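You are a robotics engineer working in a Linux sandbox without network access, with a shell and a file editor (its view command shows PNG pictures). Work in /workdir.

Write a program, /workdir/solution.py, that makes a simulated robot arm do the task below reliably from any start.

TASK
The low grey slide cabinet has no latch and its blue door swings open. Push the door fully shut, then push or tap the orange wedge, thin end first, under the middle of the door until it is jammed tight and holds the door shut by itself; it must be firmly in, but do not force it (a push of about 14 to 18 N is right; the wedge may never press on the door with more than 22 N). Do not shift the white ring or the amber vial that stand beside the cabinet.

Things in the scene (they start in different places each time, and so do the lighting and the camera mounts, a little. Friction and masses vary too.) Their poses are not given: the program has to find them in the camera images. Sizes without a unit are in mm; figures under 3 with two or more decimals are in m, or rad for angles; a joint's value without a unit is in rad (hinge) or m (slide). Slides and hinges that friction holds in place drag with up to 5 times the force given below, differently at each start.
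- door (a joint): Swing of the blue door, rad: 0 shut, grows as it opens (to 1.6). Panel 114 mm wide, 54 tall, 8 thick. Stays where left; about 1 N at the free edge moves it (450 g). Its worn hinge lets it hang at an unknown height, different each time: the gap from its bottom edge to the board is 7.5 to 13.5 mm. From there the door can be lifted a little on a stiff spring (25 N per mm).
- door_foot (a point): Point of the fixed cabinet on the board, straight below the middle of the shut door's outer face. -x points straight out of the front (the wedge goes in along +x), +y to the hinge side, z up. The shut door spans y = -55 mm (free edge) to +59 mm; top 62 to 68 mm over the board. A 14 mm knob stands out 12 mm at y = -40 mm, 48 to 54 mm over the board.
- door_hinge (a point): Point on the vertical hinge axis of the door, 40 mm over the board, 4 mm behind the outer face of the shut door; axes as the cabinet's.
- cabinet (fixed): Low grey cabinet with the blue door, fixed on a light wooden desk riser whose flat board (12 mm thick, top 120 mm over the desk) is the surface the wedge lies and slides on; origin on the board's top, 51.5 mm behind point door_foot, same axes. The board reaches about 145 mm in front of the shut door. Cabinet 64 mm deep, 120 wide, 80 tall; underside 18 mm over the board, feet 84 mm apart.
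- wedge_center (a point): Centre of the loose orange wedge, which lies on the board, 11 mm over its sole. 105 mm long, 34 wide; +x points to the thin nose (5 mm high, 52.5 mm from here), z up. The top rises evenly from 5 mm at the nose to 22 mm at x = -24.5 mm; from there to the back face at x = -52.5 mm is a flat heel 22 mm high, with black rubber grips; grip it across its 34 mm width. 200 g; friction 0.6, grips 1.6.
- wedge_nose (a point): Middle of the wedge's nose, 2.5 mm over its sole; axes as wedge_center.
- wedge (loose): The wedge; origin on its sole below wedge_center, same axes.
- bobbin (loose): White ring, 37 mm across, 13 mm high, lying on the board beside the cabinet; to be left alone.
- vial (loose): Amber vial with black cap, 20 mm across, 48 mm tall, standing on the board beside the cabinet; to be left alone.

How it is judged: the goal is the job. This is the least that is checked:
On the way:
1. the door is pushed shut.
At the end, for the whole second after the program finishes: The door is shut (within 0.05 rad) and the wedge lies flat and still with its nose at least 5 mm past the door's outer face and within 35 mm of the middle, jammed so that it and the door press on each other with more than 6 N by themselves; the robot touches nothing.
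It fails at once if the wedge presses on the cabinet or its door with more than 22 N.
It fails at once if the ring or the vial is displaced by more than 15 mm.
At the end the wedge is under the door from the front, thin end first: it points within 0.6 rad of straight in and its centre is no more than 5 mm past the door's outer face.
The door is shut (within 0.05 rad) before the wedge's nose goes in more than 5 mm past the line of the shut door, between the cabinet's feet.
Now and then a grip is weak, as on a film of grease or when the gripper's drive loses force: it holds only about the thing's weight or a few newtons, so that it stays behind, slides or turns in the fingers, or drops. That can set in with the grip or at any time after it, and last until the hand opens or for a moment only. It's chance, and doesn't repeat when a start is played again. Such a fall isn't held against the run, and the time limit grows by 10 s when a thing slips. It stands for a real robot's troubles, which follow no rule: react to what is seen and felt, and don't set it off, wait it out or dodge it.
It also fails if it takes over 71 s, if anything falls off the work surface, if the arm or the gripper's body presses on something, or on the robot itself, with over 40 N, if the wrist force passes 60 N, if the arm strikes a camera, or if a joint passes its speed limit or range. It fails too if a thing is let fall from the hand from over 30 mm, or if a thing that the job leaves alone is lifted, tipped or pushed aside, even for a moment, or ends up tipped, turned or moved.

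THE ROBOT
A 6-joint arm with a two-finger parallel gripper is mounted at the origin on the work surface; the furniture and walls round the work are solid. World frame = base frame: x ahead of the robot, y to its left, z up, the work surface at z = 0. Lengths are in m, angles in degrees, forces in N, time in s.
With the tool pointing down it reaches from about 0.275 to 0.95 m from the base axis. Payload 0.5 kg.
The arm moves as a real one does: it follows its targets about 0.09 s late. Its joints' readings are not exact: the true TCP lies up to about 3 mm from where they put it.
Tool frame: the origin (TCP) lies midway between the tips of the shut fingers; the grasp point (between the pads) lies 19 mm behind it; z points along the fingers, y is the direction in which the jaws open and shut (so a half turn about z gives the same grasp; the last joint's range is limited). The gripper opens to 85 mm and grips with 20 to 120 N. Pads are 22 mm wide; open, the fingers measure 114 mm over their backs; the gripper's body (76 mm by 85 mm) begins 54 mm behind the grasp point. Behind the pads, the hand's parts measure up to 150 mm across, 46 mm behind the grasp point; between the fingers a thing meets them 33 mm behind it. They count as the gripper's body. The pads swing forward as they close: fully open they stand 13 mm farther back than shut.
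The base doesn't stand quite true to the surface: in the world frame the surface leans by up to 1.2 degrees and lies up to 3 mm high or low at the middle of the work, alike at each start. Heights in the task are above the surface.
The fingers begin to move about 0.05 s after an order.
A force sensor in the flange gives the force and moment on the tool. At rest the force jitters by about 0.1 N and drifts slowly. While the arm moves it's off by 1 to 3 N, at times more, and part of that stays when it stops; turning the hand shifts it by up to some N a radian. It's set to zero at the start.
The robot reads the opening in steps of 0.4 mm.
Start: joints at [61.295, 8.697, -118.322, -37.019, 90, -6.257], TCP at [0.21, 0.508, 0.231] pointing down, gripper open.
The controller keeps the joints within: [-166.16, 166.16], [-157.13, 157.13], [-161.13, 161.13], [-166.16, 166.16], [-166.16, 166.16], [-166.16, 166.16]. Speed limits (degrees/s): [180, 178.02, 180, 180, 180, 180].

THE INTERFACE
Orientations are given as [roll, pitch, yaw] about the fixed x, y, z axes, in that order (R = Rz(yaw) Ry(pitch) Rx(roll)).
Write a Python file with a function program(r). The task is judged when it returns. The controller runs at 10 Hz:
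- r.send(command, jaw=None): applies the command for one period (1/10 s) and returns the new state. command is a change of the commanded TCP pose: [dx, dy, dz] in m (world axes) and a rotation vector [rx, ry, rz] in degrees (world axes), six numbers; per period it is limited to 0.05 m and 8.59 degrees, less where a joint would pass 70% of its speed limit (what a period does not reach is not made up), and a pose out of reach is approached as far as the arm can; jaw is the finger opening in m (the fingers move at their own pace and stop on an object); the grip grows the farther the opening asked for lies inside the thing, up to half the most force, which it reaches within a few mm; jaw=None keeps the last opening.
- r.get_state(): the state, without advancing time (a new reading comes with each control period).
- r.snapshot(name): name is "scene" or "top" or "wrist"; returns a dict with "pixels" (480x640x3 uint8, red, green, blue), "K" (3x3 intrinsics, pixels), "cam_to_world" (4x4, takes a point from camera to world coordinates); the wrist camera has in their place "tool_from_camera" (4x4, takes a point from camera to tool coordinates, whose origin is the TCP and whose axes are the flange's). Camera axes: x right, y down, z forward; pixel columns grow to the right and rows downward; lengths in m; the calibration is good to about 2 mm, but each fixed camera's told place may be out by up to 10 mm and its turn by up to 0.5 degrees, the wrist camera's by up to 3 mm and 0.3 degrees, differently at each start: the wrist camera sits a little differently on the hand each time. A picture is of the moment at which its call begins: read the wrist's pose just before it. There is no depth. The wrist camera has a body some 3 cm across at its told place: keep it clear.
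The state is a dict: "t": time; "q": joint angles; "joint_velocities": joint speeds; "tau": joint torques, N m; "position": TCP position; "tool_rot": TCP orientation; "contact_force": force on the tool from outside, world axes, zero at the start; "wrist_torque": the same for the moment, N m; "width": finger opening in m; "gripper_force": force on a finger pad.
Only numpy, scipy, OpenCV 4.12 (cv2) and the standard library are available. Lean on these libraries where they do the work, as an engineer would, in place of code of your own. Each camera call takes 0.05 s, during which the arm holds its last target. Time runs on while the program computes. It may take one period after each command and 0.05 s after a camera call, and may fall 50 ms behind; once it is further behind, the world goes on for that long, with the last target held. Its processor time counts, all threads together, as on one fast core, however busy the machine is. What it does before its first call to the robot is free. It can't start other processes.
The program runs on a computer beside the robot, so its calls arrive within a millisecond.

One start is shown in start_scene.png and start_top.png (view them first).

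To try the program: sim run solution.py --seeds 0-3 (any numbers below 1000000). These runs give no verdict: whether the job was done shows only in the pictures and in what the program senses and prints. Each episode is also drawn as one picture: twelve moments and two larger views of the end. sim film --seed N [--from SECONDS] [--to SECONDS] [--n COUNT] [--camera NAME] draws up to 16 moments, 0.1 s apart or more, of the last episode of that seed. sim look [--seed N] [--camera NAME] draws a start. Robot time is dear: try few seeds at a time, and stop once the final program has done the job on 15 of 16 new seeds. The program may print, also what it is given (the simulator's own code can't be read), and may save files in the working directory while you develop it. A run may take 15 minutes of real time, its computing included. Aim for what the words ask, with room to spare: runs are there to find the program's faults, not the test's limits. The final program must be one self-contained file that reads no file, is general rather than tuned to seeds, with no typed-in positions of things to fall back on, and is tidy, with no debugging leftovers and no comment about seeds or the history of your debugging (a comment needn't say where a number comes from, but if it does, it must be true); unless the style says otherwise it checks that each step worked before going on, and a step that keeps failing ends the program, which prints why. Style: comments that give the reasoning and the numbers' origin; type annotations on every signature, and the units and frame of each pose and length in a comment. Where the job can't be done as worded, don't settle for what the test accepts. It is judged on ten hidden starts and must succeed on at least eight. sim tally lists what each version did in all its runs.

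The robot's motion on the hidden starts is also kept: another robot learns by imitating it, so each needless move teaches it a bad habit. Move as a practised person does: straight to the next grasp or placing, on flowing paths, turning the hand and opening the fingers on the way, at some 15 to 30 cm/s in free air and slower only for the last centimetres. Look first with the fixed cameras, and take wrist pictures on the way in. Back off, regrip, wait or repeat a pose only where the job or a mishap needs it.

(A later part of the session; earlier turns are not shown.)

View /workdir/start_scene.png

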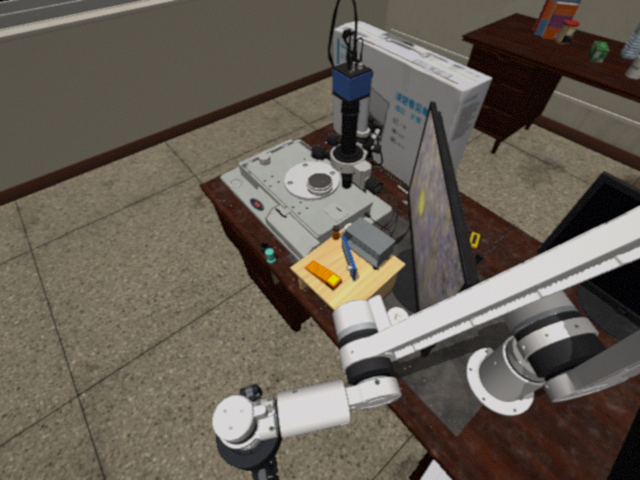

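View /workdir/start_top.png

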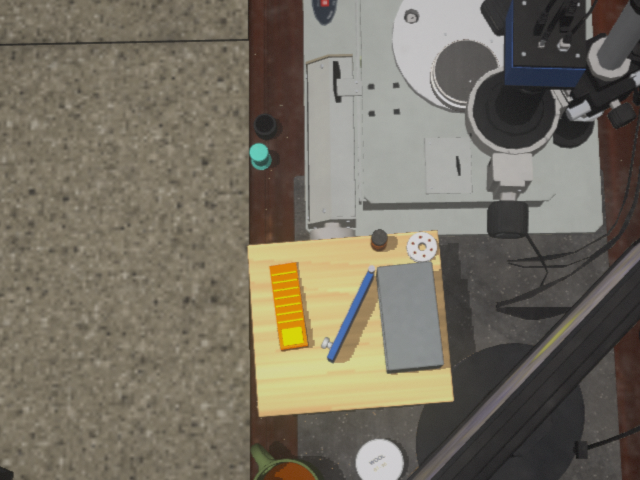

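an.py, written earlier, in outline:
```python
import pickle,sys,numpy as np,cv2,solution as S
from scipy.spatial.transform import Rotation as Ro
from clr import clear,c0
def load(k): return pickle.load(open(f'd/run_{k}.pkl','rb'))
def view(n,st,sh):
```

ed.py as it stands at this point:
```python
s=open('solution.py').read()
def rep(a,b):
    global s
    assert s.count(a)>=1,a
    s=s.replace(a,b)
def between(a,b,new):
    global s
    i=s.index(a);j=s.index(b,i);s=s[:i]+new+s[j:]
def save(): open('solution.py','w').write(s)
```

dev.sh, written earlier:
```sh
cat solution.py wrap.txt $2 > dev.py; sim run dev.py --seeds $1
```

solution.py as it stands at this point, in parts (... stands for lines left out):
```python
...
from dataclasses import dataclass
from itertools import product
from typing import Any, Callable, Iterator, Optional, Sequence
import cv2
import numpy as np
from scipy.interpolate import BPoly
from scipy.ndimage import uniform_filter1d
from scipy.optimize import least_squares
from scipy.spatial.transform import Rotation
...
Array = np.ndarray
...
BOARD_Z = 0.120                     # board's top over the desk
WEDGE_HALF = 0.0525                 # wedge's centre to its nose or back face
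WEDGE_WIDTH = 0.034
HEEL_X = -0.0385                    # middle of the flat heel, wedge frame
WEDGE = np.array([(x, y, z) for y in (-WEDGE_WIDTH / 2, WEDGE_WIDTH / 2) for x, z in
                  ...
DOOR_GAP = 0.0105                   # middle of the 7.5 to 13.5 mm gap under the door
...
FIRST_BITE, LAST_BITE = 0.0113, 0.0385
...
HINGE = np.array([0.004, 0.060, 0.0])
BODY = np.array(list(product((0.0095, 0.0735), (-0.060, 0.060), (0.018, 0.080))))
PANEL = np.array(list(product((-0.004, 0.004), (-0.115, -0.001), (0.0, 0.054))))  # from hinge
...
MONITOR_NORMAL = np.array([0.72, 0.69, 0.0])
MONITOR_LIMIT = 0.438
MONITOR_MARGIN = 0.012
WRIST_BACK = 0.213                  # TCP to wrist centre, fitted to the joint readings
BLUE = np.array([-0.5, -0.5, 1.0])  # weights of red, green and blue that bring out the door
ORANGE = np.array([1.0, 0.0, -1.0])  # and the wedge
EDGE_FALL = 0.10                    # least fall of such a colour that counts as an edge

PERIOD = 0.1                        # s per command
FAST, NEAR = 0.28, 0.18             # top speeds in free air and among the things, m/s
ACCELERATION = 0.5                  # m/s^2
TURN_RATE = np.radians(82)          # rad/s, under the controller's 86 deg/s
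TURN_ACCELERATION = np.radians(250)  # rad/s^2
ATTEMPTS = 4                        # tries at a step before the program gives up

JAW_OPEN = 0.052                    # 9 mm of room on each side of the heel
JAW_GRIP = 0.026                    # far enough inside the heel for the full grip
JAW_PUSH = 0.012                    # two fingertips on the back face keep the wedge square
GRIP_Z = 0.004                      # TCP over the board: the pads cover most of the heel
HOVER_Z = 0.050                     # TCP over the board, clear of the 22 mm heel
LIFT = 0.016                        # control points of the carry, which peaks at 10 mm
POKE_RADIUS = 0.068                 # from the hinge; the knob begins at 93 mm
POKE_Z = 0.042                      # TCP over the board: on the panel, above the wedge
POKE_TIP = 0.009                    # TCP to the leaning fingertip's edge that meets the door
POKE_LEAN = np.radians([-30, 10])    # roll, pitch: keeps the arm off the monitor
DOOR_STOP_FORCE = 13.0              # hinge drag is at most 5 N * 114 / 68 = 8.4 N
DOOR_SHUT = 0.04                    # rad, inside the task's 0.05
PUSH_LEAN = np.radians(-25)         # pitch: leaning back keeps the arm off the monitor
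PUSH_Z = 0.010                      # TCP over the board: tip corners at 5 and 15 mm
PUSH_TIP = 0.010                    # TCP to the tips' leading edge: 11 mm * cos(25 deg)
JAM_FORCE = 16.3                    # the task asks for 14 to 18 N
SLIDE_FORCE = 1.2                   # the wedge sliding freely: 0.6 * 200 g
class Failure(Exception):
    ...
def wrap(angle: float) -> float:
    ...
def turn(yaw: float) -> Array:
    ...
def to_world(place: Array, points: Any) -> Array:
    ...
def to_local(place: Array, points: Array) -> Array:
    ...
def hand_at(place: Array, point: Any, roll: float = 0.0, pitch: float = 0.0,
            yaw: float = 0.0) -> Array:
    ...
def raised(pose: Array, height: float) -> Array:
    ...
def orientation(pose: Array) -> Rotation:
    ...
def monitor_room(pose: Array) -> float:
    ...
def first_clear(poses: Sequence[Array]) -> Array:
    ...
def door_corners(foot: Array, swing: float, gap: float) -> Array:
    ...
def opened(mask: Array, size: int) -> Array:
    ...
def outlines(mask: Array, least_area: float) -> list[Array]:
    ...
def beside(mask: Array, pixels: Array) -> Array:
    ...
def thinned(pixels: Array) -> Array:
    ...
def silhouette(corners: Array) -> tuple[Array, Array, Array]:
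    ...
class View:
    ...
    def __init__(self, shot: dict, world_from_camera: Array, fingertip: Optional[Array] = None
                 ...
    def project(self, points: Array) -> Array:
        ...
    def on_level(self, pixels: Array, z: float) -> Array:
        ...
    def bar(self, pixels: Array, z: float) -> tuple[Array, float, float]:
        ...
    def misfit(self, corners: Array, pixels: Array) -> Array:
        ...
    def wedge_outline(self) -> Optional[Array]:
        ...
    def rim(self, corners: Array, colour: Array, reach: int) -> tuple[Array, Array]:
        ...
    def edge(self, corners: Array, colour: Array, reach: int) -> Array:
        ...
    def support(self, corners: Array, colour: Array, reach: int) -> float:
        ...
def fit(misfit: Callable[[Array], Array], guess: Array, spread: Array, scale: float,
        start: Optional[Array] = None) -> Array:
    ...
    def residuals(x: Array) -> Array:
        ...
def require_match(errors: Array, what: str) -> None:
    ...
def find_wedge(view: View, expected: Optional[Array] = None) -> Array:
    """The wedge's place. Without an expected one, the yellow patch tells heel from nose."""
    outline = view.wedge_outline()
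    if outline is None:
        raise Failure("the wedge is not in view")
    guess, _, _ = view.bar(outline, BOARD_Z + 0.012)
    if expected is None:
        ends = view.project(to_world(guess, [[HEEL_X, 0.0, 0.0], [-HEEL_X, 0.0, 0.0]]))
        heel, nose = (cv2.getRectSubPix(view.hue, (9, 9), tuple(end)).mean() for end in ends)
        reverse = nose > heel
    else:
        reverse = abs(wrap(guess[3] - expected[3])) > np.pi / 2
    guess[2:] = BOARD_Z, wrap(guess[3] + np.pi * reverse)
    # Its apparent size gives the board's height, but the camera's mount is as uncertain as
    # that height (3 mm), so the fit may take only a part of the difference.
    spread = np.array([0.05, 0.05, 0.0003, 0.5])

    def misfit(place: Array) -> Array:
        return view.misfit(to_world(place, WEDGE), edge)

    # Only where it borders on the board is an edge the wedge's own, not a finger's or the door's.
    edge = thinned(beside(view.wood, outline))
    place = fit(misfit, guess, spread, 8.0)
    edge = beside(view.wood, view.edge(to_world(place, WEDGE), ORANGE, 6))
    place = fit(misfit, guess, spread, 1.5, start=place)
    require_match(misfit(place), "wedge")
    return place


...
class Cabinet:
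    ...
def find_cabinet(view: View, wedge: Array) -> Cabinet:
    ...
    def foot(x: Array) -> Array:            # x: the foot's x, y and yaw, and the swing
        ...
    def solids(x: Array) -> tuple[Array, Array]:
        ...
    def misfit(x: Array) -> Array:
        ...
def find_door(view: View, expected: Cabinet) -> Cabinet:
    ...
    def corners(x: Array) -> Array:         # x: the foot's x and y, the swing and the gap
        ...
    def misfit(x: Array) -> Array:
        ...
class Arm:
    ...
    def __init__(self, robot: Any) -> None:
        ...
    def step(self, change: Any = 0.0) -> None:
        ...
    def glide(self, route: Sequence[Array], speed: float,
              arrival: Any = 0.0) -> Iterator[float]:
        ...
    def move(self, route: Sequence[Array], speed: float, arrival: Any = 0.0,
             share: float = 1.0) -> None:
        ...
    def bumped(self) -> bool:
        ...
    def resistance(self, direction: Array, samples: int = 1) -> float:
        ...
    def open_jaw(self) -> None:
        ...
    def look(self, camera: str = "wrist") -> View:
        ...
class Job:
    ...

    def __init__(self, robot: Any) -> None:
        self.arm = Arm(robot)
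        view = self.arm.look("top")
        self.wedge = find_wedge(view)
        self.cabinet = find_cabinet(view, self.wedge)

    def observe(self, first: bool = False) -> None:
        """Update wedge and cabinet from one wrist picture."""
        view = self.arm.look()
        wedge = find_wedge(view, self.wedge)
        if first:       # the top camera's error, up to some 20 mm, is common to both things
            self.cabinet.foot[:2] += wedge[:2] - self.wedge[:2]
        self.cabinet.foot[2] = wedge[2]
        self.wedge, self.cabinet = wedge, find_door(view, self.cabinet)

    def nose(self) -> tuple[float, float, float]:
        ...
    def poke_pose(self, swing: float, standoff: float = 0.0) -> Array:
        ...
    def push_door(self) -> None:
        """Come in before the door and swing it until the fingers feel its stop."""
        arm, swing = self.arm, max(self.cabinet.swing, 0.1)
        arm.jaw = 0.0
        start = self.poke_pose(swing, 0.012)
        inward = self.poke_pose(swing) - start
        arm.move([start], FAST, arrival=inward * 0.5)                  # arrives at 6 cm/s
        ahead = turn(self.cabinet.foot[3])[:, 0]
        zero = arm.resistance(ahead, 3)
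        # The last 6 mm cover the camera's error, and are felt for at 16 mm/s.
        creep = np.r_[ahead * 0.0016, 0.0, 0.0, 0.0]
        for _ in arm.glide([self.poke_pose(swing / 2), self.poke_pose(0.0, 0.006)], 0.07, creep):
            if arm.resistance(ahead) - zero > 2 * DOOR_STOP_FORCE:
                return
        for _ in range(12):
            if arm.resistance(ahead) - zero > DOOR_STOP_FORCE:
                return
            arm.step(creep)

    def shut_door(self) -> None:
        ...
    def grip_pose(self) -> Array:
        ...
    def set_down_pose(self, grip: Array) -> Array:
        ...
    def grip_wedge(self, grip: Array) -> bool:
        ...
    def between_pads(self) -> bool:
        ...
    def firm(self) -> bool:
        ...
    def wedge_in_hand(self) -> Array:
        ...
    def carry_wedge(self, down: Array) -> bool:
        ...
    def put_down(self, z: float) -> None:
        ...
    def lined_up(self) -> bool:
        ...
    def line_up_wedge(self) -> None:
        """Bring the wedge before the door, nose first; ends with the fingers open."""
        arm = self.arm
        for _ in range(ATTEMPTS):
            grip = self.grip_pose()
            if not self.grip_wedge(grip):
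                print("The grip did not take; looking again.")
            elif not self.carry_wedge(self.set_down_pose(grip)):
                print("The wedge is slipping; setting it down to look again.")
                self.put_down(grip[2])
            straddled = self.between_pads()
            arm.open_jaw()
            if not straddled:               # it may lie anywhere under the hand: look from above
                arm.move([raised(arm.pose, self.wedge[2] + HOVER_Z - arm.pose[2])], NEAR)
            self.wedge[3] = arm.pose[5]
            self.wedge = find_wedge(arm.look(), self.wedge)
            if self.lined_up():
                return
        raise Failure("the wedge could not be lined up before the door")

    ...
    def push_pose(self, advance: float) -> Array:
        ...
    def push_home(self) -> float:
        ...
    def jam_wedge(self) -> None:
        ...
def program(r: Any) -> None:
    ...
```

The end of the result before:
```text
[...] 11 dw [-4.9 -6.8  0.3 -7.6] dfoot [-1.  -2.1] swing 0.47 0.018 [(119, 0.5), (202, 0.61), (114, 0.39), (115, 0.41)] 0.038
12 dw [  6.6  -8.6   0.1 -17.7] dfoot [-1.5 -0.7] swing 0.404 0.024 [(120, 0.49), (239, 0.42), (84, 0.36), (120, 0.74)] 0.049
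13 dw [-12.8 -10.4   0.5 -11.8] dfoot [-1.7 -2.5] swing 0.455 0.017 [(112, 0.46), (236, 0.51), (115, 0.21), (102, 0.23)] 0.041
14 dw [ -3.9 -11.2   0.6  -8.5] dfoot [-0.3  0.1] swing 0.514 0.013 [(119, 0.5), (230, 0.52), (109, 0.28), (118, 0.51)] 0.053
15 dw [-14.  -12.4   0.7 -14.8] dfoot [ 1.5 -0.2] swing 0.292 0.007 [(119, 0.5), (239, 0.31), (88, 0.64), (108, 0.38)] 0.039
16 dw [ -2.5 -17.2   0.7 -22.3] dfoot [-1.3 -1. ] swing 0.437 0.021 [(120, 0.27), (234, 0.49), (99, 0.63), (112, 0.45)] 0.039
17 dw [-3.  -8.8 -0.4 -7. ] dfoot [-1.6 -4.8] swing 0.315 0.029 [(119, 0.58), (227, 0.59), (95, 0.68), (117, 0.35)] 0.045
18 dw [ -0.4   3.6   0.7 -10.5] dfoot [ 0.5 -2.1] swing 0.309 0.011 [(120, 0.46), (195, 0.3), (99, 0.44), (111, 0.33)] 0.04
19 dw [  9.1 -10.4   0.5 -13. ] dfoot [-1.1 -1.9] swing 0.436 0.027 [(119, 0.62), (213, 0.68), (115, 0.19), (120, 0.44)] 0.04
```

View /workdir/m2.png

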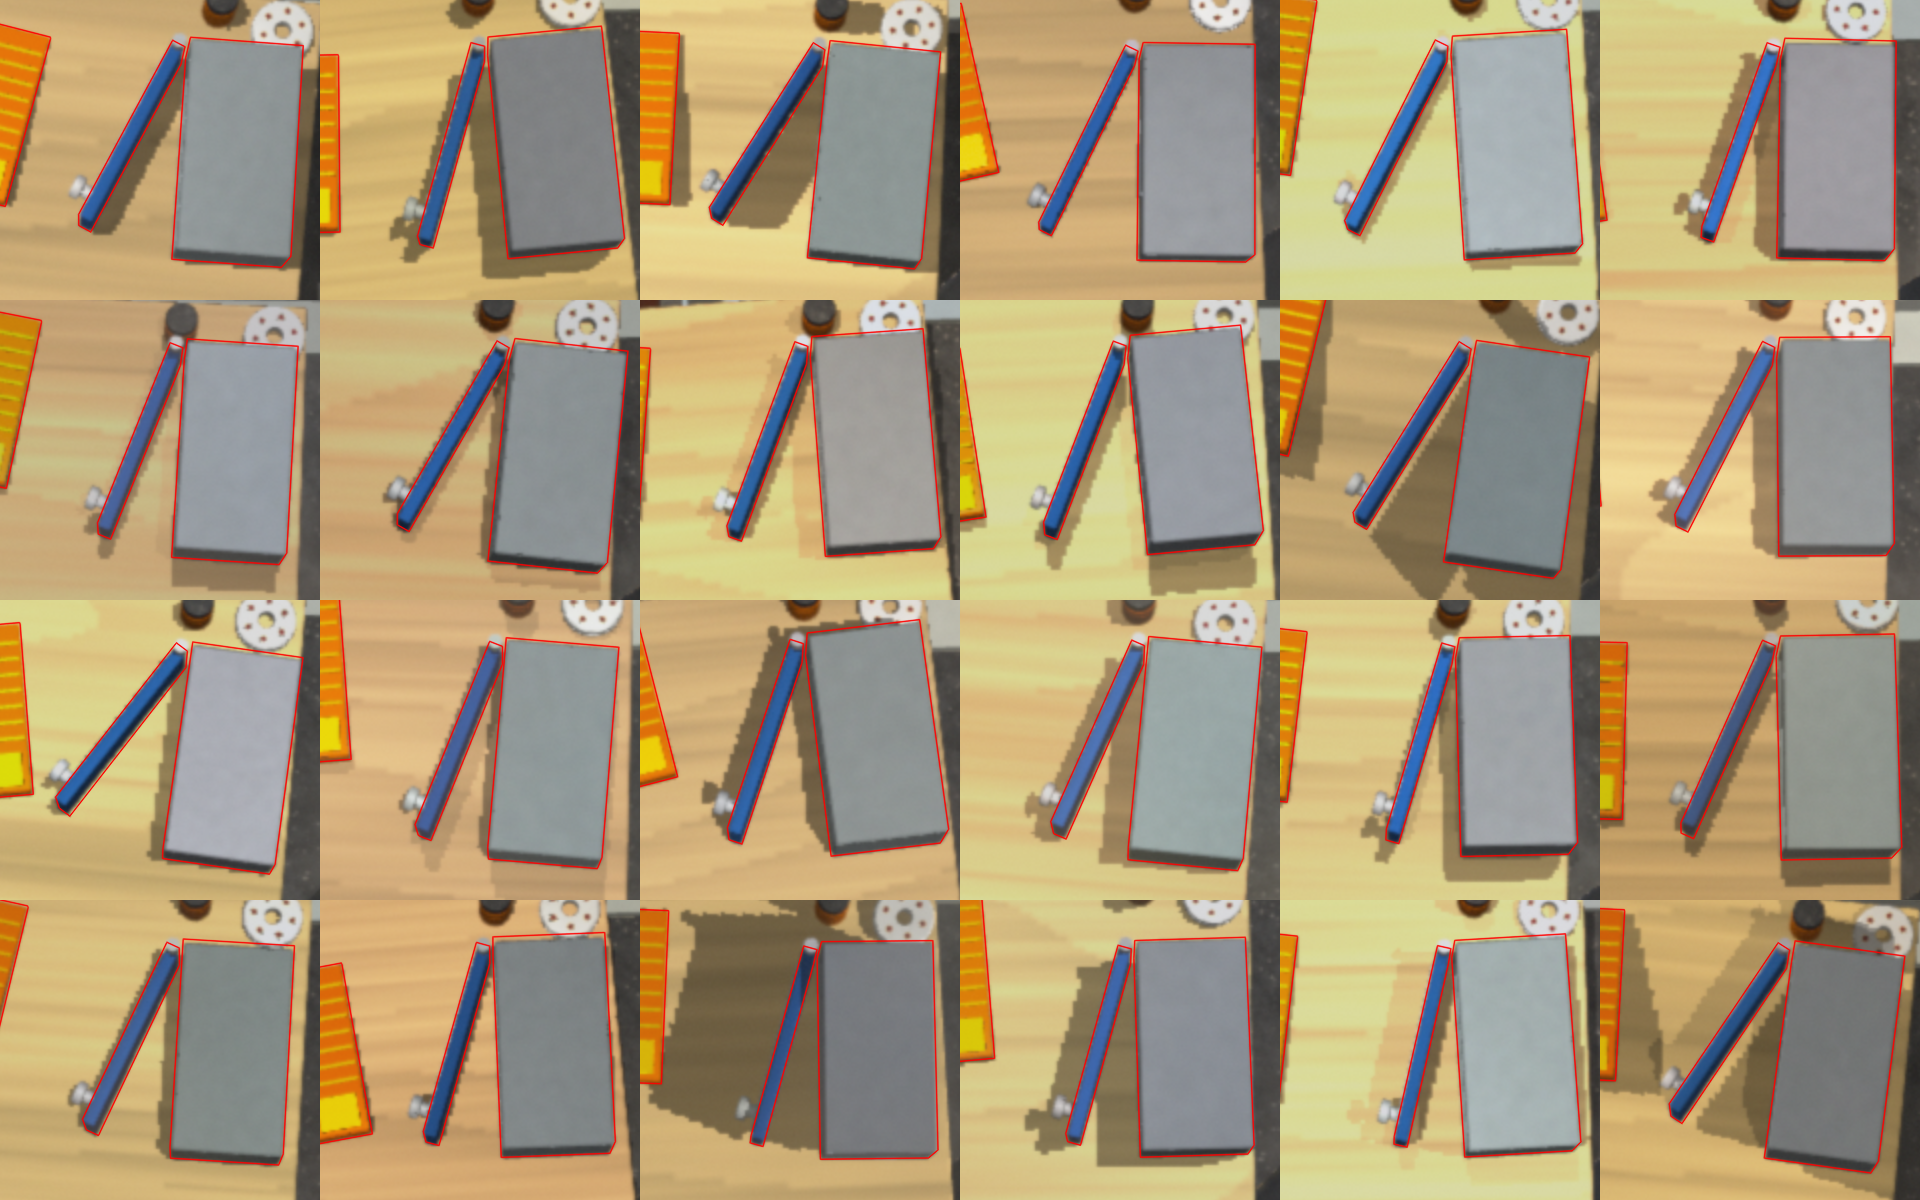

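```bash
cd /workdir; cat > sm.py <<'E'
from an import *
for k in sys.argv[1:]:
    log,shots,fits=load(k);C=[f for f in fits if f[1]=='cabinet'];foot=C[-1][2][:4];R=S.turn(foot[3])
    g=lambda w:[s for s in log if s['who']==w]
    rm=np.array([room(s) for s in log]).min(0).round()
    d=g('push_door');F=-np.array([s['contact_force'] for s in d])@R[:,0];F-=np.median(F[2:6])
    p=g('push_home');P=-np.array([s['contact_force'] for s in p])@R[:,0] if p else np.zeros(5)
    z=np.median(P[:3]);pz=[s['contact_force'][2] for s in p] or [0]
    dt=np.diff([s['t'] for s in log])
    print(k,'T%.1f'%log[-1]['t'],'room',rm,'swing',[round(float(c[2][4]),3) for c in C],'z',[round(f[2][2]*1e3,1).item() for f in fits if f[1]=='wedge'][1:],'res',round(max(f[4] for f in fits),2),'doorF %.1f drag %.1f'%(F.max(),np.median(F[-9:-4])),'push %.1f slide %.1f dFz %.1f %.1f'%(P.max()-z,np.median(P[8:13])-z,np.median(pz[8:13])-np.median(pz[:3]),pz[-1]-np.median(pz[:3])),'dtmax %.2f'%dt.max())
E
sh dev.sh 1,4,5,11,15 | grep -v picture; python3 sm.py 20 21 22 23 24
```

```text
seed 1: ran (14.4 s)
  peaks (forces smoothed over 0.04 s; joint_speed as a share of its limit): {'wrist_N': 17.52, 'joint_speed': 0.43}
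  printed:
    Pushed with 16.4 N: nose 18 mm in, -4 mm off the middle, skew 0.01 rad, door at 0.007 rad.
    log 20
seed 4: ran (14.4 s)
  peaks (forces smoothed over 0.04 s; joint_speed as a share of its limit): {'wrist_N': 18.42, 'joint_speed': 0.44}
  printed:
    Pushed with 16.5 N: nose 22 mm in, -5 mm off the middle, skew 0.01 rad, door at -0.007 rad.
    log 21
seed 5: ran (15.6 s)
  peaks (forces smoothed over 0.04 s; joint_speed as a share of its limit): {'wrist_N': 19.07, 'joint_speed': 0.43}
  printed:
    Pushed with 17.1 N: nose 29 mm in, -0 mm off the middle, skew 0.01 rad, door at -0.003 rad.
    log 22
seed 11: ran (15.1 s)
  peaks (forces smoothed over 0.04 s; joint_speed as a share of its limit): {'wrist_N': 16.93, 'joint_speed': 0.43}
  printed:
    Pushed with 17.1 N: nose 11 mm in, -6 mm off the middle, skew 0.02 rad, door at 0.007 rad.
    log 23
seed 15: ran (14.9 s)
  peaks (forces smoothed over 0.04 s; joint_speed as a share of its limit): {'wrist_N': 16.35, 'joint_speed': 0.43}
  printed:
    Pushed with 16.5 N: nose 24 mm in, -2 mm off the middle, skew 0.00 rad, door at 0.013 rad.
    log 24
5 run
20 T13.1 room [11. 16.] swing [0.363, 0.386, 0.009, 0.007] z [120.8, 120.4, 120.9, 120.1] res 0.61 doorF 13.5 drag 1.9 push 16.4 slide 0.9 dFz 0.1 0.8 dtmax 0.15
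21 T13.1 room [14. 19.] swing [0.521, 0.537, -0.006, -0.007] z [119.7, 119.7, 119.7, 119.8] res 0.63 doorF 13.4 drag 2.8 push 16.4 slide 1.8 dFz -1.2 -0.1 dtmax 0.15
22 T14.2 room [13. 12.] swing [0.316, 0.325, 0.001, -0.003] z [120.2, 119.8, 119.5, 119.8] res 0.54 doorF 14.6 drag 1.2 push 18.0 slide 2.0 dFz -1.1 -1.1 dtmax 0.15
23 T13.8 room [11. 15.] swing [0.404, 0.428, 0.012, 0.007] z [120.0, 119.9, 120.4, 120.2] res 0.69 doorF 14.8 drag 2.0 push 17.7 slide 2.0 dFz -0.5 -2.5 dtmax 0.15
24 T13.6 room [36. 46.] swing [0.315, 0.344, 0.016, 0.013] z [119.4, 119.8, 121.6, 120.3] res 1.16 doorF 13.0 drag 1.6 push 17.1 slide 1.6 dFz -0.7 -0.4 dtmax 0.15
```

```bash
cd /workdir; python3 an.py 23 "push_door shut_door jam_wedge push_home" | tail -n +22
```

View /workdir/m.png

```text
 1.35 shut_door   [-231.5 -127.1  121.2] c 25.1 [343.   6.  24.] F [-0.8 -1.7 -0.5] w0.0 g0 [109. 113.]
 1.45 shut_door   [-213.3 -110.5  120.2] c 24.6 [341.   6.  19.] F [ 0.  -0.2 -0.3] w0.0 g0 [110. 113.]
 1.55 shut_door   [-194.9  -94.8  116.9] c 23.8 [339.   7.  15.] F [-2.3 -2.   0.2] w0.0 g0 [111. 113.]
 1.65 shut_door   [-176.9  -80.2  112.6] c 22.8 [338.   7.  11.] F [-2.5 -1.7 -0. ] w0.0 g0 [111. 113.]
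 1.75 shut_door   [-159.6  -66.7  107.6] c 21.7 [336.   8.   8.] F [-2.9 -0.9  1.3] w0.0 g0 [110. 113.]
 1.85 shut_door   [-143.   -54.4  102.1] c 20.4 [335.   8.   5.] F [-1.3 -0.6  0.7] w0.0 g0 [109. 112.]
 1.95 shut_door   [-127.2  -43.5   95.9] c 19.1 [334.   9.   2.] F [-2.6 -1.3  0.1] w0.0 g0 [107. 111.]
 2.10 push_door   [-111.   -32.5   88.2] c 19.1 [333.   9. 359.] F [-3.2 -1.6  2.1] w0.0 g0 [105. 110.]
 2.20 push_door   [-98.4 -23.5  81.6] c 18.7 [332.   9. 357.] F [-2.4 -0.8 -0.9] w0.0 g0 [103. 109.]
 2.30 push_door   [-85.3 -13.6  73.2] c 17.6 [331.   9. 356.] F [-1.2 -0.7  0.9] w0.0 g0 [100. 107.]
 2.40 push_door   [-73.7  -3.5  65.2] c 15.7 [331.   9. 354.] F [-1.5 -0.2  0.6] w0.0 g0 [ 97. 105.]
 2.50 push_door   [-62.6   3.6  56.9] c 13.1 [331.  10. 353.] F [-2.1 -0.8  1.3] w0.0 g0 [ 93. 102.]
 2.60 push_door   [-52.4   7.1  49. ] c  9.8 [330.  10. 353.] F [-2.9 -1.2  0.7] w0.0 g0 [88. 97.]
 2.70 push_door   [-44.1   8.2  44.1] c  6.7 [330.  10. 352.] F [-2.8 -0.4  0.6] w0.0 g0 [84. 92.]
 2.80 push_door   [-37.4   7.   40.6] c  6.8 [330.  10. 352.] F [-1.9  1.1  0.5] w0.0 g0 [79. 87.]
 2.90 push_door   [-31.2   4.7  38.9] c  7.0 [330.  10. 352.] F [-4.2 -0.7  0.9] w-0.0 g1 [75. 80.]
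 3.00 push_door   [-25.1   1.8  39.9] c  6.7 [330.  10. 352.] F [-4.7  0.3 -0.7] w-0.0 g1 [71. 73.]
 3.10 push_door   [-19.5  -1.5  41.2] c  5.9 [330.  10. 352.] F [-3.4  0.5 -0.1] w-0.0 g1 [66. 66.]
 3.20 push_door   [-14.8  -4.5  42.2] c  4.7 [330.  10. 352.] F [-3.6  0.  -0.3] w-0.0 g1 [62. 60.]
 3.30 push_door   [-11.1  -7.   42.6] c  3.3 [330.  10. 352.] F [-3.7 -0.  -0.6] w-0.0 g1 [59. 55.]
 3.40 push_door   [-8.4 -8.4 42.7] c  2.0 [330.  10. 352.] F [-4.1  0.1 -0.2] w-0.0 g1 [57. 52.]
 3.50 push_door   [-6.7 -8.8 42.7] c  1.6 [330.  10. 352.] F [-6.3  0.4  0.4] w-0.0 g1 [56. 50.]
 3.60 push_door   [-5.8 -8.8 42.7] c  1.6 [330.  10. 352.] F [-9.5 -1.1  0.9] w-0.0 g4 [55. 49.]
 3.70 push_door   [-5.1 -8.7 42.8] c  1.6 [330.  10. 352.] F [-13.7  -2.3   1. ] w-0.0 g5 [55. 48.]
 3.80 push_door   [-4.5 -8.7 42.8] c  1.6 [330.  10. 352.] F [-16.6  -1.9   0.3] w-0.0 g7 [54. 47.]
 3.90 shut_door   [-4.6 -8.7 43.1] c  3.3 [331.  10. 352.] F [-16.   -1.3  -1.2] w-0.0 g6 [54. 46.]
 4.00 shut_door   [-6.7 -8.5 43.9] c  8.3 [332.   9. 352.] F [-6.3 -0.3 -2.5] w-0.0 g2 [53. 45.]
 4.10 shut_door   [-12.6  -7.7  46.3] c 11.2 [334.   9. 352.] F [-0.8 -0.6 -1. ] w-0.0 g0 [53. 43.]
 4.20 shut_door   [-23.   -5.7  50.1] c 12.5 [337.   8. 351.] F [-2.  -2.1 -1.5] w-0.0 g0 [52. 40.]
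 4.30 shut_door   [-34.8  -3.7  53.5] c 12.6 [341.   6. 350.] F [-1.9 -1.5 -2.3] w-0.0 g0 [51. 37.]
 4.40 shut_door   [-46.7  -1.9  55.8] c 11.8 [344.   5. 350.] F [-2.1 -0.6  0.6] w5.8 g0 [49. 34.]
 4.50 shut_door   [-58.1  -0.2  56.7] c 10.6 [348.   4. 349.] F [-0.5 -1.4  0.5] w20.7 g0 [45. 31.]
 4.60 shut_door   [-68.2   1.3  56.6] c  9.3 [351.   3. 349.] F [-2.1 -2.3  0.4] w35.7 g0 [41. 27.]
 4.70 shut_door   [-76.9   3.   56.3] c  8.3 [353.   2. 348.] F [-1.  -1.7  0.1] w50.6 g0 [37. 24.]
 4.80 shut_door   [-83.9   4.2  52.9] c  7.8 [356.   1. 348.] F [-1.5 -1.5  1. ] w52.1 g0 [32. 22.]
 8.25 jam_wedge   [-101.5   -5.8    5.8] c  2.4 [  0. 359. 262.] F [-2.1 -0.   1. ] w52.1 g0 [11. 16.]
 8.35 jam_wedge   [-102.5   -8.8    3.7] c  5.7 [  0. 357. 262.] F [-1.3 -0.4 -0.8] w52.1 g0 [16. 22.]
 8.45 jam_wedge   [-108.4   -8.6    4.7] c  7.2 [  0. 353. 262.] F [-2.3 -0.8 -0.3] w52.1 g0 [28. 39.]
 8.55 jam_wedge   [-116.1   -8.3    6.2] c  7.3 [  0. 349. 262.] F [-2.   0.4 -0.1] w52.1 g0 [43. 60.]
 8.65 jam_wedge   [-123.7   -8.4    7.4] c  6.3 [  0. 344. 262.] F [-3.2  0.1  0.6] w52.1 g0 [57. 81.]
 8.75 jam_wedge   [-130.1   -8.4    8.2] c  4.6 [  0. 340. 262.] F [-3.7 -0.7 -0.6] w52.1 g0 [69. 99.]
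 8.85 jam_wedge   [-134.6   -8.5    8.7] c  2.8 [  0. 338. 262.] F [-3.3 -0.4  0.3] w52.1 g0 [ 77. 112.]
 8.95 jam_wedge   [-137.2   -8.5    9. ] c  1.2 [  0. 336. 262.] F [-3.3 -0.5 -0.5] w46.2 g0 [ 82. 120.]
 9.05 jam_wedge   [-138.2   -8.1    9.6] c  0.2 [  0. 335. 262.] F [-3.6 -0.6 -0.6] w31.3 g0 [ 84. 124.]
 9.15 push_home   [-138.2   -7.6   10.1] c  1.1 [  0. 335. 262.] F [-3.2 -0.1 -0.7] w16.4 g0 [ 85. 125.]
 9.25 push_home   [-137.8   -7.5   10.2] c  3.2 [  0. 335. 262.] F [-3.2 -0.5 -0.7] w12.0 g0 [ 85. 125.]
 9.35 push_home   [-136.2   -6.9   10.1] c  4.7 [  0. 335. 262.] F [-4.7 -0.2 -1.2] w12.0 g0 [ 85. 124.]
 9.45 push_home   [-131.    -6.8    9.7] c  5.6 [  0. 335. 262.] F [-4.8 -0.1 -0.5] w12.0 g0 [ 82. 120.]
 9.55 push_home   [-124.3   -7.    10. ] c  5.8 [  0. 335. 262.] F [-4.2 -0.2 -1.1] w12.0 g0 [ 79. 114.]
 9.65 push_home   [-118.4   -6.9   10.6] c  5.4 [  0. 335. 262.] F [-5.8  0.5 -1.3] w12.0 g1 [ 75. 108.]
 9.75 push_home   [-112.8   -6.9   10.8] c  4.3 [  0. 335. 262.] F [-5.8 -1.  -1.3] w12.0 g0 [ 72. 103.]
 9.85 push_home   [-108.5   -6.9   10.8] c  2.6 [  0. 335. 262.] F [-4.7 -0.7 -0.6] w12.0 g0 [70. 99.]
 9.95 push_home   [-106.    -6.8   10.8] c  1.6 [  0. 335. 262.] F [-4.8 -1.  -0.9] w12.0 g0 [69. 97.]
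10.05 push_home   [-104.4   -6.7   10.8] c  1.6 [  0. 335. 262.] F [-5.2 -0.3 -1.7] w12.0 g0 [68. 95.]
10.15 push_home   [-102.8   -6.7   10.8] c  1.6 [  0. 335. 262.] F [-5.6 -0.1 -0.9] w12.0 g0 [67. 94.]
10.25 push_home   [-101.2   -6.7   10.8] c  1.6 [  0. 335. 262.] F [-5.1 -0.1 -1.2] w12.0 g0 [66. 93.]
10.35 push_home   [-99.6  -6.8  10.9] c  1.6 [  0. 335. 262.] F [-5.6  0.1 -1.6] w12.0 g0 [65. 91.]
10.45 push_home   [-98.   -6.8  10.9] c  1.6 [  0. 335. 262.] F [-5.7 -0.3 -1.7] w12.0 g0 [64. 90.]
10.55 push_home   [-96.3  -6.8  10.9] c  1.6 [  0. 335. 262.] F [-5.5  0.1 -1.8] w12.0 g0 [64. 88.]
10.65 push_home   [-94.7  -6.8  10.9] c  1.6 [  0. 335. 262.] F [-5.2 -0.5 -1.2] w12.0 g0 [63. 87.]
10.75 push_home   [-93.1  -6.8  10.9] c  1.6 [  0. 335. 262.] F [-5.2 -0.2 -1.4] w12.0 g0 [62. 86.]
10.85 push_home   [-91.5  -6.8  10.9] c  1.6 [  0. 335. 262.] F [-4.8 -0.4 -1.5] w12.0 g0 [61. 84.]
10.95 push_home   [-89.9  -6.8  10.9] c  1.6 [  0. 335. 262.] F [-4.9 -0.1 -1.2] w12.0 g0 [60. 83.]
11.05 push_home   [-88.3  -6.8  10.9] c  1.6 [  0. 335. 262.] F [-5.  -0.3 -0.8] w12.0 g1 [59. 81.]
11.15 push_home   [-86.8  -6.7  10.9] c  1.6 [  0. 335. 262.] F [-5.8 -0.5 -1.9] w12.0 g1 [58. 80.]
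11.25 push_home   [-85.5  -6.7  10.9] c  1.6 [  0. 335. 262.] F [-7.8 -0.4 -1.9] w12.0 g2 [58. 79.]
11.35 push_home   [-84.3  -6.7  11.1] c  1.6 [  0. 335. 262.] F [-9.1 -0.1 -1.4] w12.0 g2 [57. 78.]
11.45 push_home   [-83.1  -6.6  11.1] c  1.6 [  0. 335. 262.] F [-10.5  -0.7  -1.8] w12.0 g3 [56. 76.]
11.55 push_home   [-82.   -6.5  11.3] c  1.6 [  0. 335. 262.] F [-12.5  -0.9  -1.9] w12.0 g4 [55. 75.]
11.65 push_home   [-80.8  -6.5  11.4] c  1.5 [  0. 335. 262.] F [-13.6  -0.5  -1.6] w12.0 g5 [55. 74.]
11.75 push_home   [-79.8  -6.5  11.5] c  1.3 [  0. 335. 262.] F [-15.1  -0.6  -2. ] w12.0 g6 [54. 73.]
11.85 push_home   [-78.9  -6.5  11.5] c  1.0 [  0. 335. 262.] F [-15.9  -1.4  -2.1] w12.0 g6 [53. 72.]
11.95 push_home   [-78.2  -6.6  11.5] c  0.8 [  0. 335. 262.] F [-17.9  -1.2  -2. ] w12.0 g7 [53. 71.]
12.05 push_home   [-77.7  -6.6  11.6] c  0.4 [  0. 335. 262.] F [-18.   -1.   -2.5] w12.0 g7 [52. 71.]
12.15 push_home   [-77.6  -6.5  11.6] c  0.4 [  0. 335. 262.] F [-19.1  -1.6  -2.3] w12.0 g7 [52. 70.]
12.25 push_home   [-77.3  -6.5  11.6] c  0.3 [  0. 335. 262.] F [-17.5  -1.2  -2.6] w12.0 g7 [52. 70.]
12.35 push_home   [-76.9  -6.6  11.5] c  0.5 [  0. 335. 262.] F [-19.3  -1.3  -2.1] w12.0 g8 [52. 70.]
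12.45 push_home   [-76.9  -6.6  11.6] c  0.3 [  0. 335. 262.] F [-20.2  -1.7  -2.4] w12.0 g8 [52. 70.]
12.55 push_home   [-76.6  -6.6  11.6] c  0.3 [  0. 335. 262.] F [-17.6  -1.3  -2.5] w12.0 g7 [52. 69.]
12.65 push_home   [-76.2  -6.7  11.5] c  0.5 [  0. 335. 262.] F [-20.5  -2.   -2.8] w12.0 g8 [51. 69.]
12.75 push_home   [-76.1  -6.6  11.7] c  0.3 [  0. 335. 262.] F [-20.9  -1.8  -3.2] w12.0 g8 [51. 69.]
12.85 jam_wedge   [-76.1  -6.6  11.7] c  2.0 [  0. 335. 262.] F [-21.1  -1.8  -3.4] w12.0 g8 [51. 69.]
12.95 jam_wedge   [-76.1  -6.8  11.6] c  4.5 [  0. 335. 262.] F [-17.8  -0.3  -3.4] w12.0 g7 [51. 69.]
13.05 jam_wedge   [-76.5  -7.6  12. ] c  5.4 [  0. 335. 262.] F [-5.9  0.  -2.3] w12.0 g1 [52. 70.]
13.15 jam_wedge   [-79.9  -7.3  14. ] c  5.5 [  0. 335. 262.] F [-3.1 -0.4 -0.6] w12.0 g0 [55. 74.]
13.25 jam_wedge   [-85.7  -6.5  17. ] c  6.3 [  0. 335. 262.] F [-3.8 -1.5  0.1] w12.0 g0 [59. 80.]
13.35 jam_wedge   [-90.2  -7.   19.6] c  7.9 [  0. 335. 262.] F [-3.8 -0.2 -2. ] w12.0 g0 [63. 84.]
13.45 jam_wedge   [-93.1  -7.4  26.6] c  9.7 [  0. 335. 262.] F [-4.8 -0.  -1.9] w12.0 g0 [66. 87.]
13.55 jam_wedge   [-95.2  -7.   37.7] c 10.5 [  0. 335. 262.] F [-3.  -1.  -0.5] w12.0 g0 [70. 88.]
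13.65 jam_wedge   [-96.3  -6.5  49.3] c  9.1 [  0. 335. 262.] F [-3.4 -0.1 -0.8] w12.0 g0 [74. 89.]
13.75 jam_wedge   [-96.8  -6.2  58.2] c  4.1 [  0. 335. 262.] F [-3.7 -0.8 -0.4] w12.0 g0 [77. 89.]
```

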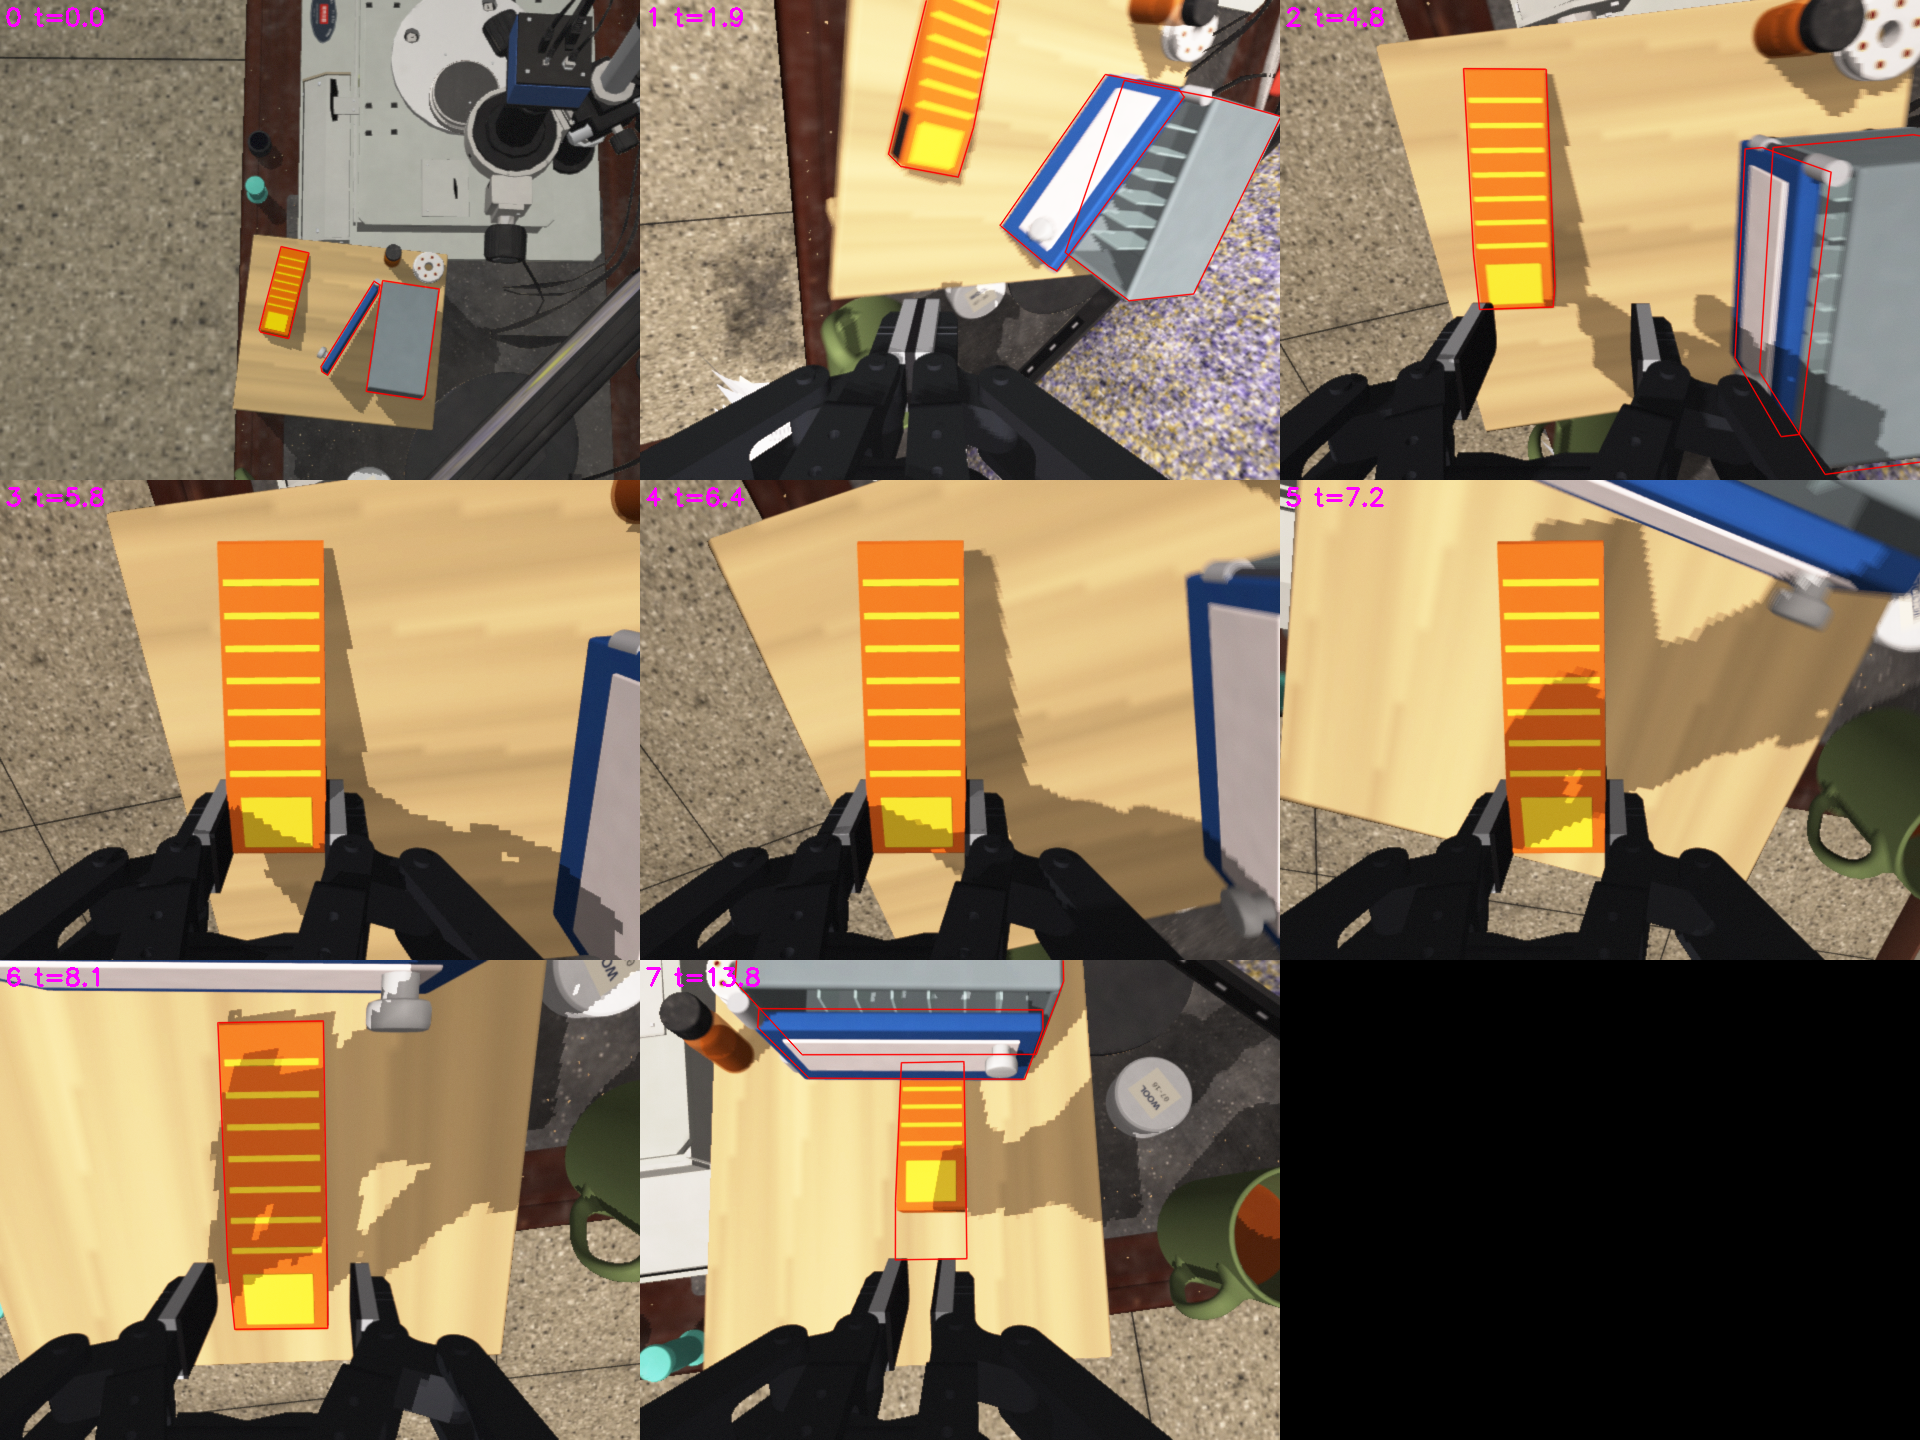

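```bash
cd /workdir; python3 - <<'E'
from ed import *
rep("guess, _, _ = view.bar(outline, BOARD_Z + 0.012)","guess, length, _ = view.bar(outline, BOARD_Z + 0.012)")
rep('''    place = fit(misfit, guess, spread, 8.0)
''','''    # One end may be under the door or out of the picture, so start from whichever is seen.
    hidden = WEDGE_HALF - length / 2
    start = min((np.r_[to_world(guess, [shift, 0.0, 0.0]), guess[3]] for shift in (hidden, -hidden)),
                key=lambda place: np.minimum(np.abs(misfit(place)), 20.0).sum())
    place = fit(misfit, guess, spread, 8.0, start)
''')
rep("1.5, start=place)","1.5, place)")
between("    def observe","    def nose",'''    def observe(self, door: bool = True, first: bool = False) -> None:
        """Update the wedge, and the door too, from a wrist picture; if need be, from higher up."""
        for tries_left in reversed(range(ATTEMPTS)):
            view = self.arm.look()
            try:
                wedge = find_wedge(view, self.wedge)
                if door:
                    foot = np.r_[self.cabinet.foot[:2], wedge[2], self.cabinet.foot[3]]
                    if first:   # the top camera's error, up to some 20 mm, is common to both
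                        foot[:2] += wedge[:2] - self.wedge[:2]
                    self.cabinet = find_door(view, Cabinet(foot, self.cabinet.swing))
                self.wedge = wedge
                return
            except Failure:
                if not tries_left:
                    raise
                self.arm.move([raised(self.arm.pose + self.arm.velocity, 0.025)], NEAR)

''')
rep("            self.wedge = find_wedge(arm.look(), self.wedge)\n","            self.observe(door=False)\n")
rep('''        for _ in range(12):
            if arm.resistance(ahead) - zero > DOOR_STOP_FORCE:
''','''        stop = max(zero + DOOR_STOP_FORCE, arm.resistance(ahead, 5) + 7.0)   # clear of the drag
        for _ in range(15):
            if arm.resistance(ahead) > stop:
''')
rep("ATTEMPTS = 4 ","ATTEMPTS = 5 ")
save()
E
cat > pull.txt <<'E'
def extra(R):
    a=Arm(R);L=[s for s in R.log if s['who']=='push_home'];d=L[-1]['cmd'][:3]/np.linalg.norm(L[-1]['cmd'][:3]);p=L[-1]['position']
    f=np.r_[d,0,0,0];g=a.pose.copy();g[:3]=p+d*.022;a.jaw=.052
    a.move([raised(g,.04),g],.1)
    for i in range(6): a.step()
    z=np.median(a.forces[-4:],0);a.jaw=.0315
    out=[]
    for i in range(75):
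        F=a.forces[-1]-z
        side=np.cross([0,0,1],d)
        a.step(np.r_[np.clip(F[2]*3e-5,-3e-4,3e-4)*np.array([0,0,1.])+side*np.clip(F@side*3e-5,-3e-4,3e-4)+(d*np.clip(F@d*1e-4,-3e-4,3e-4) if i<25 else -d*.0003),0,0,0])
        if i>20 and i%2: out.append((round(float((a.state['position']-g[:3])@d*1e3),1),round(float(F@d),1),round(float(F[2]),1)))
    print(out,a.state['gripper_force'])
E
sh dev.sh 11,5 pull.txt| grep -v picture; python3 sm.py 25 26
```

```text
seed 11: ran (24.2 s)
  peaks (forces smoothed over 0.04 s; joint_speed as a share of its limit): {'wrist_N': 17.68, 'joint_speed': 0.43}
  printed:
    Pushed with 17.2 N: nose 35 mm in, -6 mm off the middle, skew 0.01 rad, door at 0.007 rad.
    [(-0.6, 6.9, 2.1), (-0.6, 6.8, 2.3), (-0.6, 6.7, 2.4), (-0.6, 6.5, 2.3), (-0.6, 5.6, 2.2), (-0.8, 6.5, -1.8), (-1.1, 7.4, -2.1), (-1.3, 9.0, 1.4), (-1.7, 9.8, 0.2), (-2.2, 9.5, 0.8), (-2.8, 9.5, 0.5), (-3.4, 9.7, 0.2), (-4.0, 9.9, 0.6), (-4.6, 9.5, -0.0), (-5.2, 9.0, -0.1), (-5.7, 8.8, -0.0), (-6.5, 8.8, -0.3), (-7.2, 8.6, -0.1), (-7.9, 7.7, -0.6), (-8.5, 7.5, 0.3), (-9.2, 7.3, -0.1), (-9.9, 7.1, -0.2), (-10.6, 6.7, -0.3), (-11.3, 6.8, -0.3), (-11.9, 6.1, -0.7), (-12.5, 6.4, 0.0), (-13.2, 6.2, -0.1)] 51.312700510025024
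    log 25
seed 5: ran (24.4 s)
  peaks (forces smoothed over 0.04 s; joint_speed as a share of its limit): {'wrist_N': 19.49, 'joint_speed': 0.43}
  printed:
    Pushed with 16.4 N: nose 28 mm in, -0 mm off the middle, skew 0.01 rad, door at -0.003 rad.
    [(-0.5, 2.5, -4.8), (-0.5, 3.1, -4.9), (-0.6, 1.8, -0.2), (-0.7, 7.3, 4.4), (-1.1, 7.5, -3.0), (-1.3, 8.6, 0.3), (-1.8, 9.5, -0.4), (-2.3, 9.7, -0.2), (-3.0, 9.2, -0.3), (-3.6, 9.3, -0.6), (-4.2, 8.9, -0.1), (-4.9, 8.6, -0.3), (-5.5, 8.1, -0.3), (-6.2, 7.8, -0.5), (-6.8, 7.7, -0.7), (-7.5, 7.8, -0.6), (-8.2, 7.4, -0.3), (-8.9, 6.8, 0.1), (-9.7, 6.3, -0.2), (-10.8, 5.2, -0.1), (-13.4, 3.0, -1.5), (-14.4, 0.7, -1.9), (-14.9, 1.1, -1.6), (-15.4, 0.9, -1.2), (-15.9, 1.8, -0.4), (-16.5, 1.7, -0.3), (-17.0, 2.2, 0.1)] 53.30943167209625
    log 26
2 run
25 T22.9 room [11. 15.] swing [0.404, 0.428, 0.012, 0.007] z [120.0, 119.9, 120.3, 119.7] res 0.7 doorF 14.8 drag 2.0 push 17.9 slide 2.0 dFz -0.5 -2.5 dtmax 0.15
26 T23.1 room [13. 12.] swing [0.316, 0.325, 0.001, -0.003] z [120.2, 119.8, 119.5, 119.8] res 0.55 doorF 14.6 drag 1.2 push 17.6 slide 2.0 dFz -1.1 -0.8 dtmax 0.15
```

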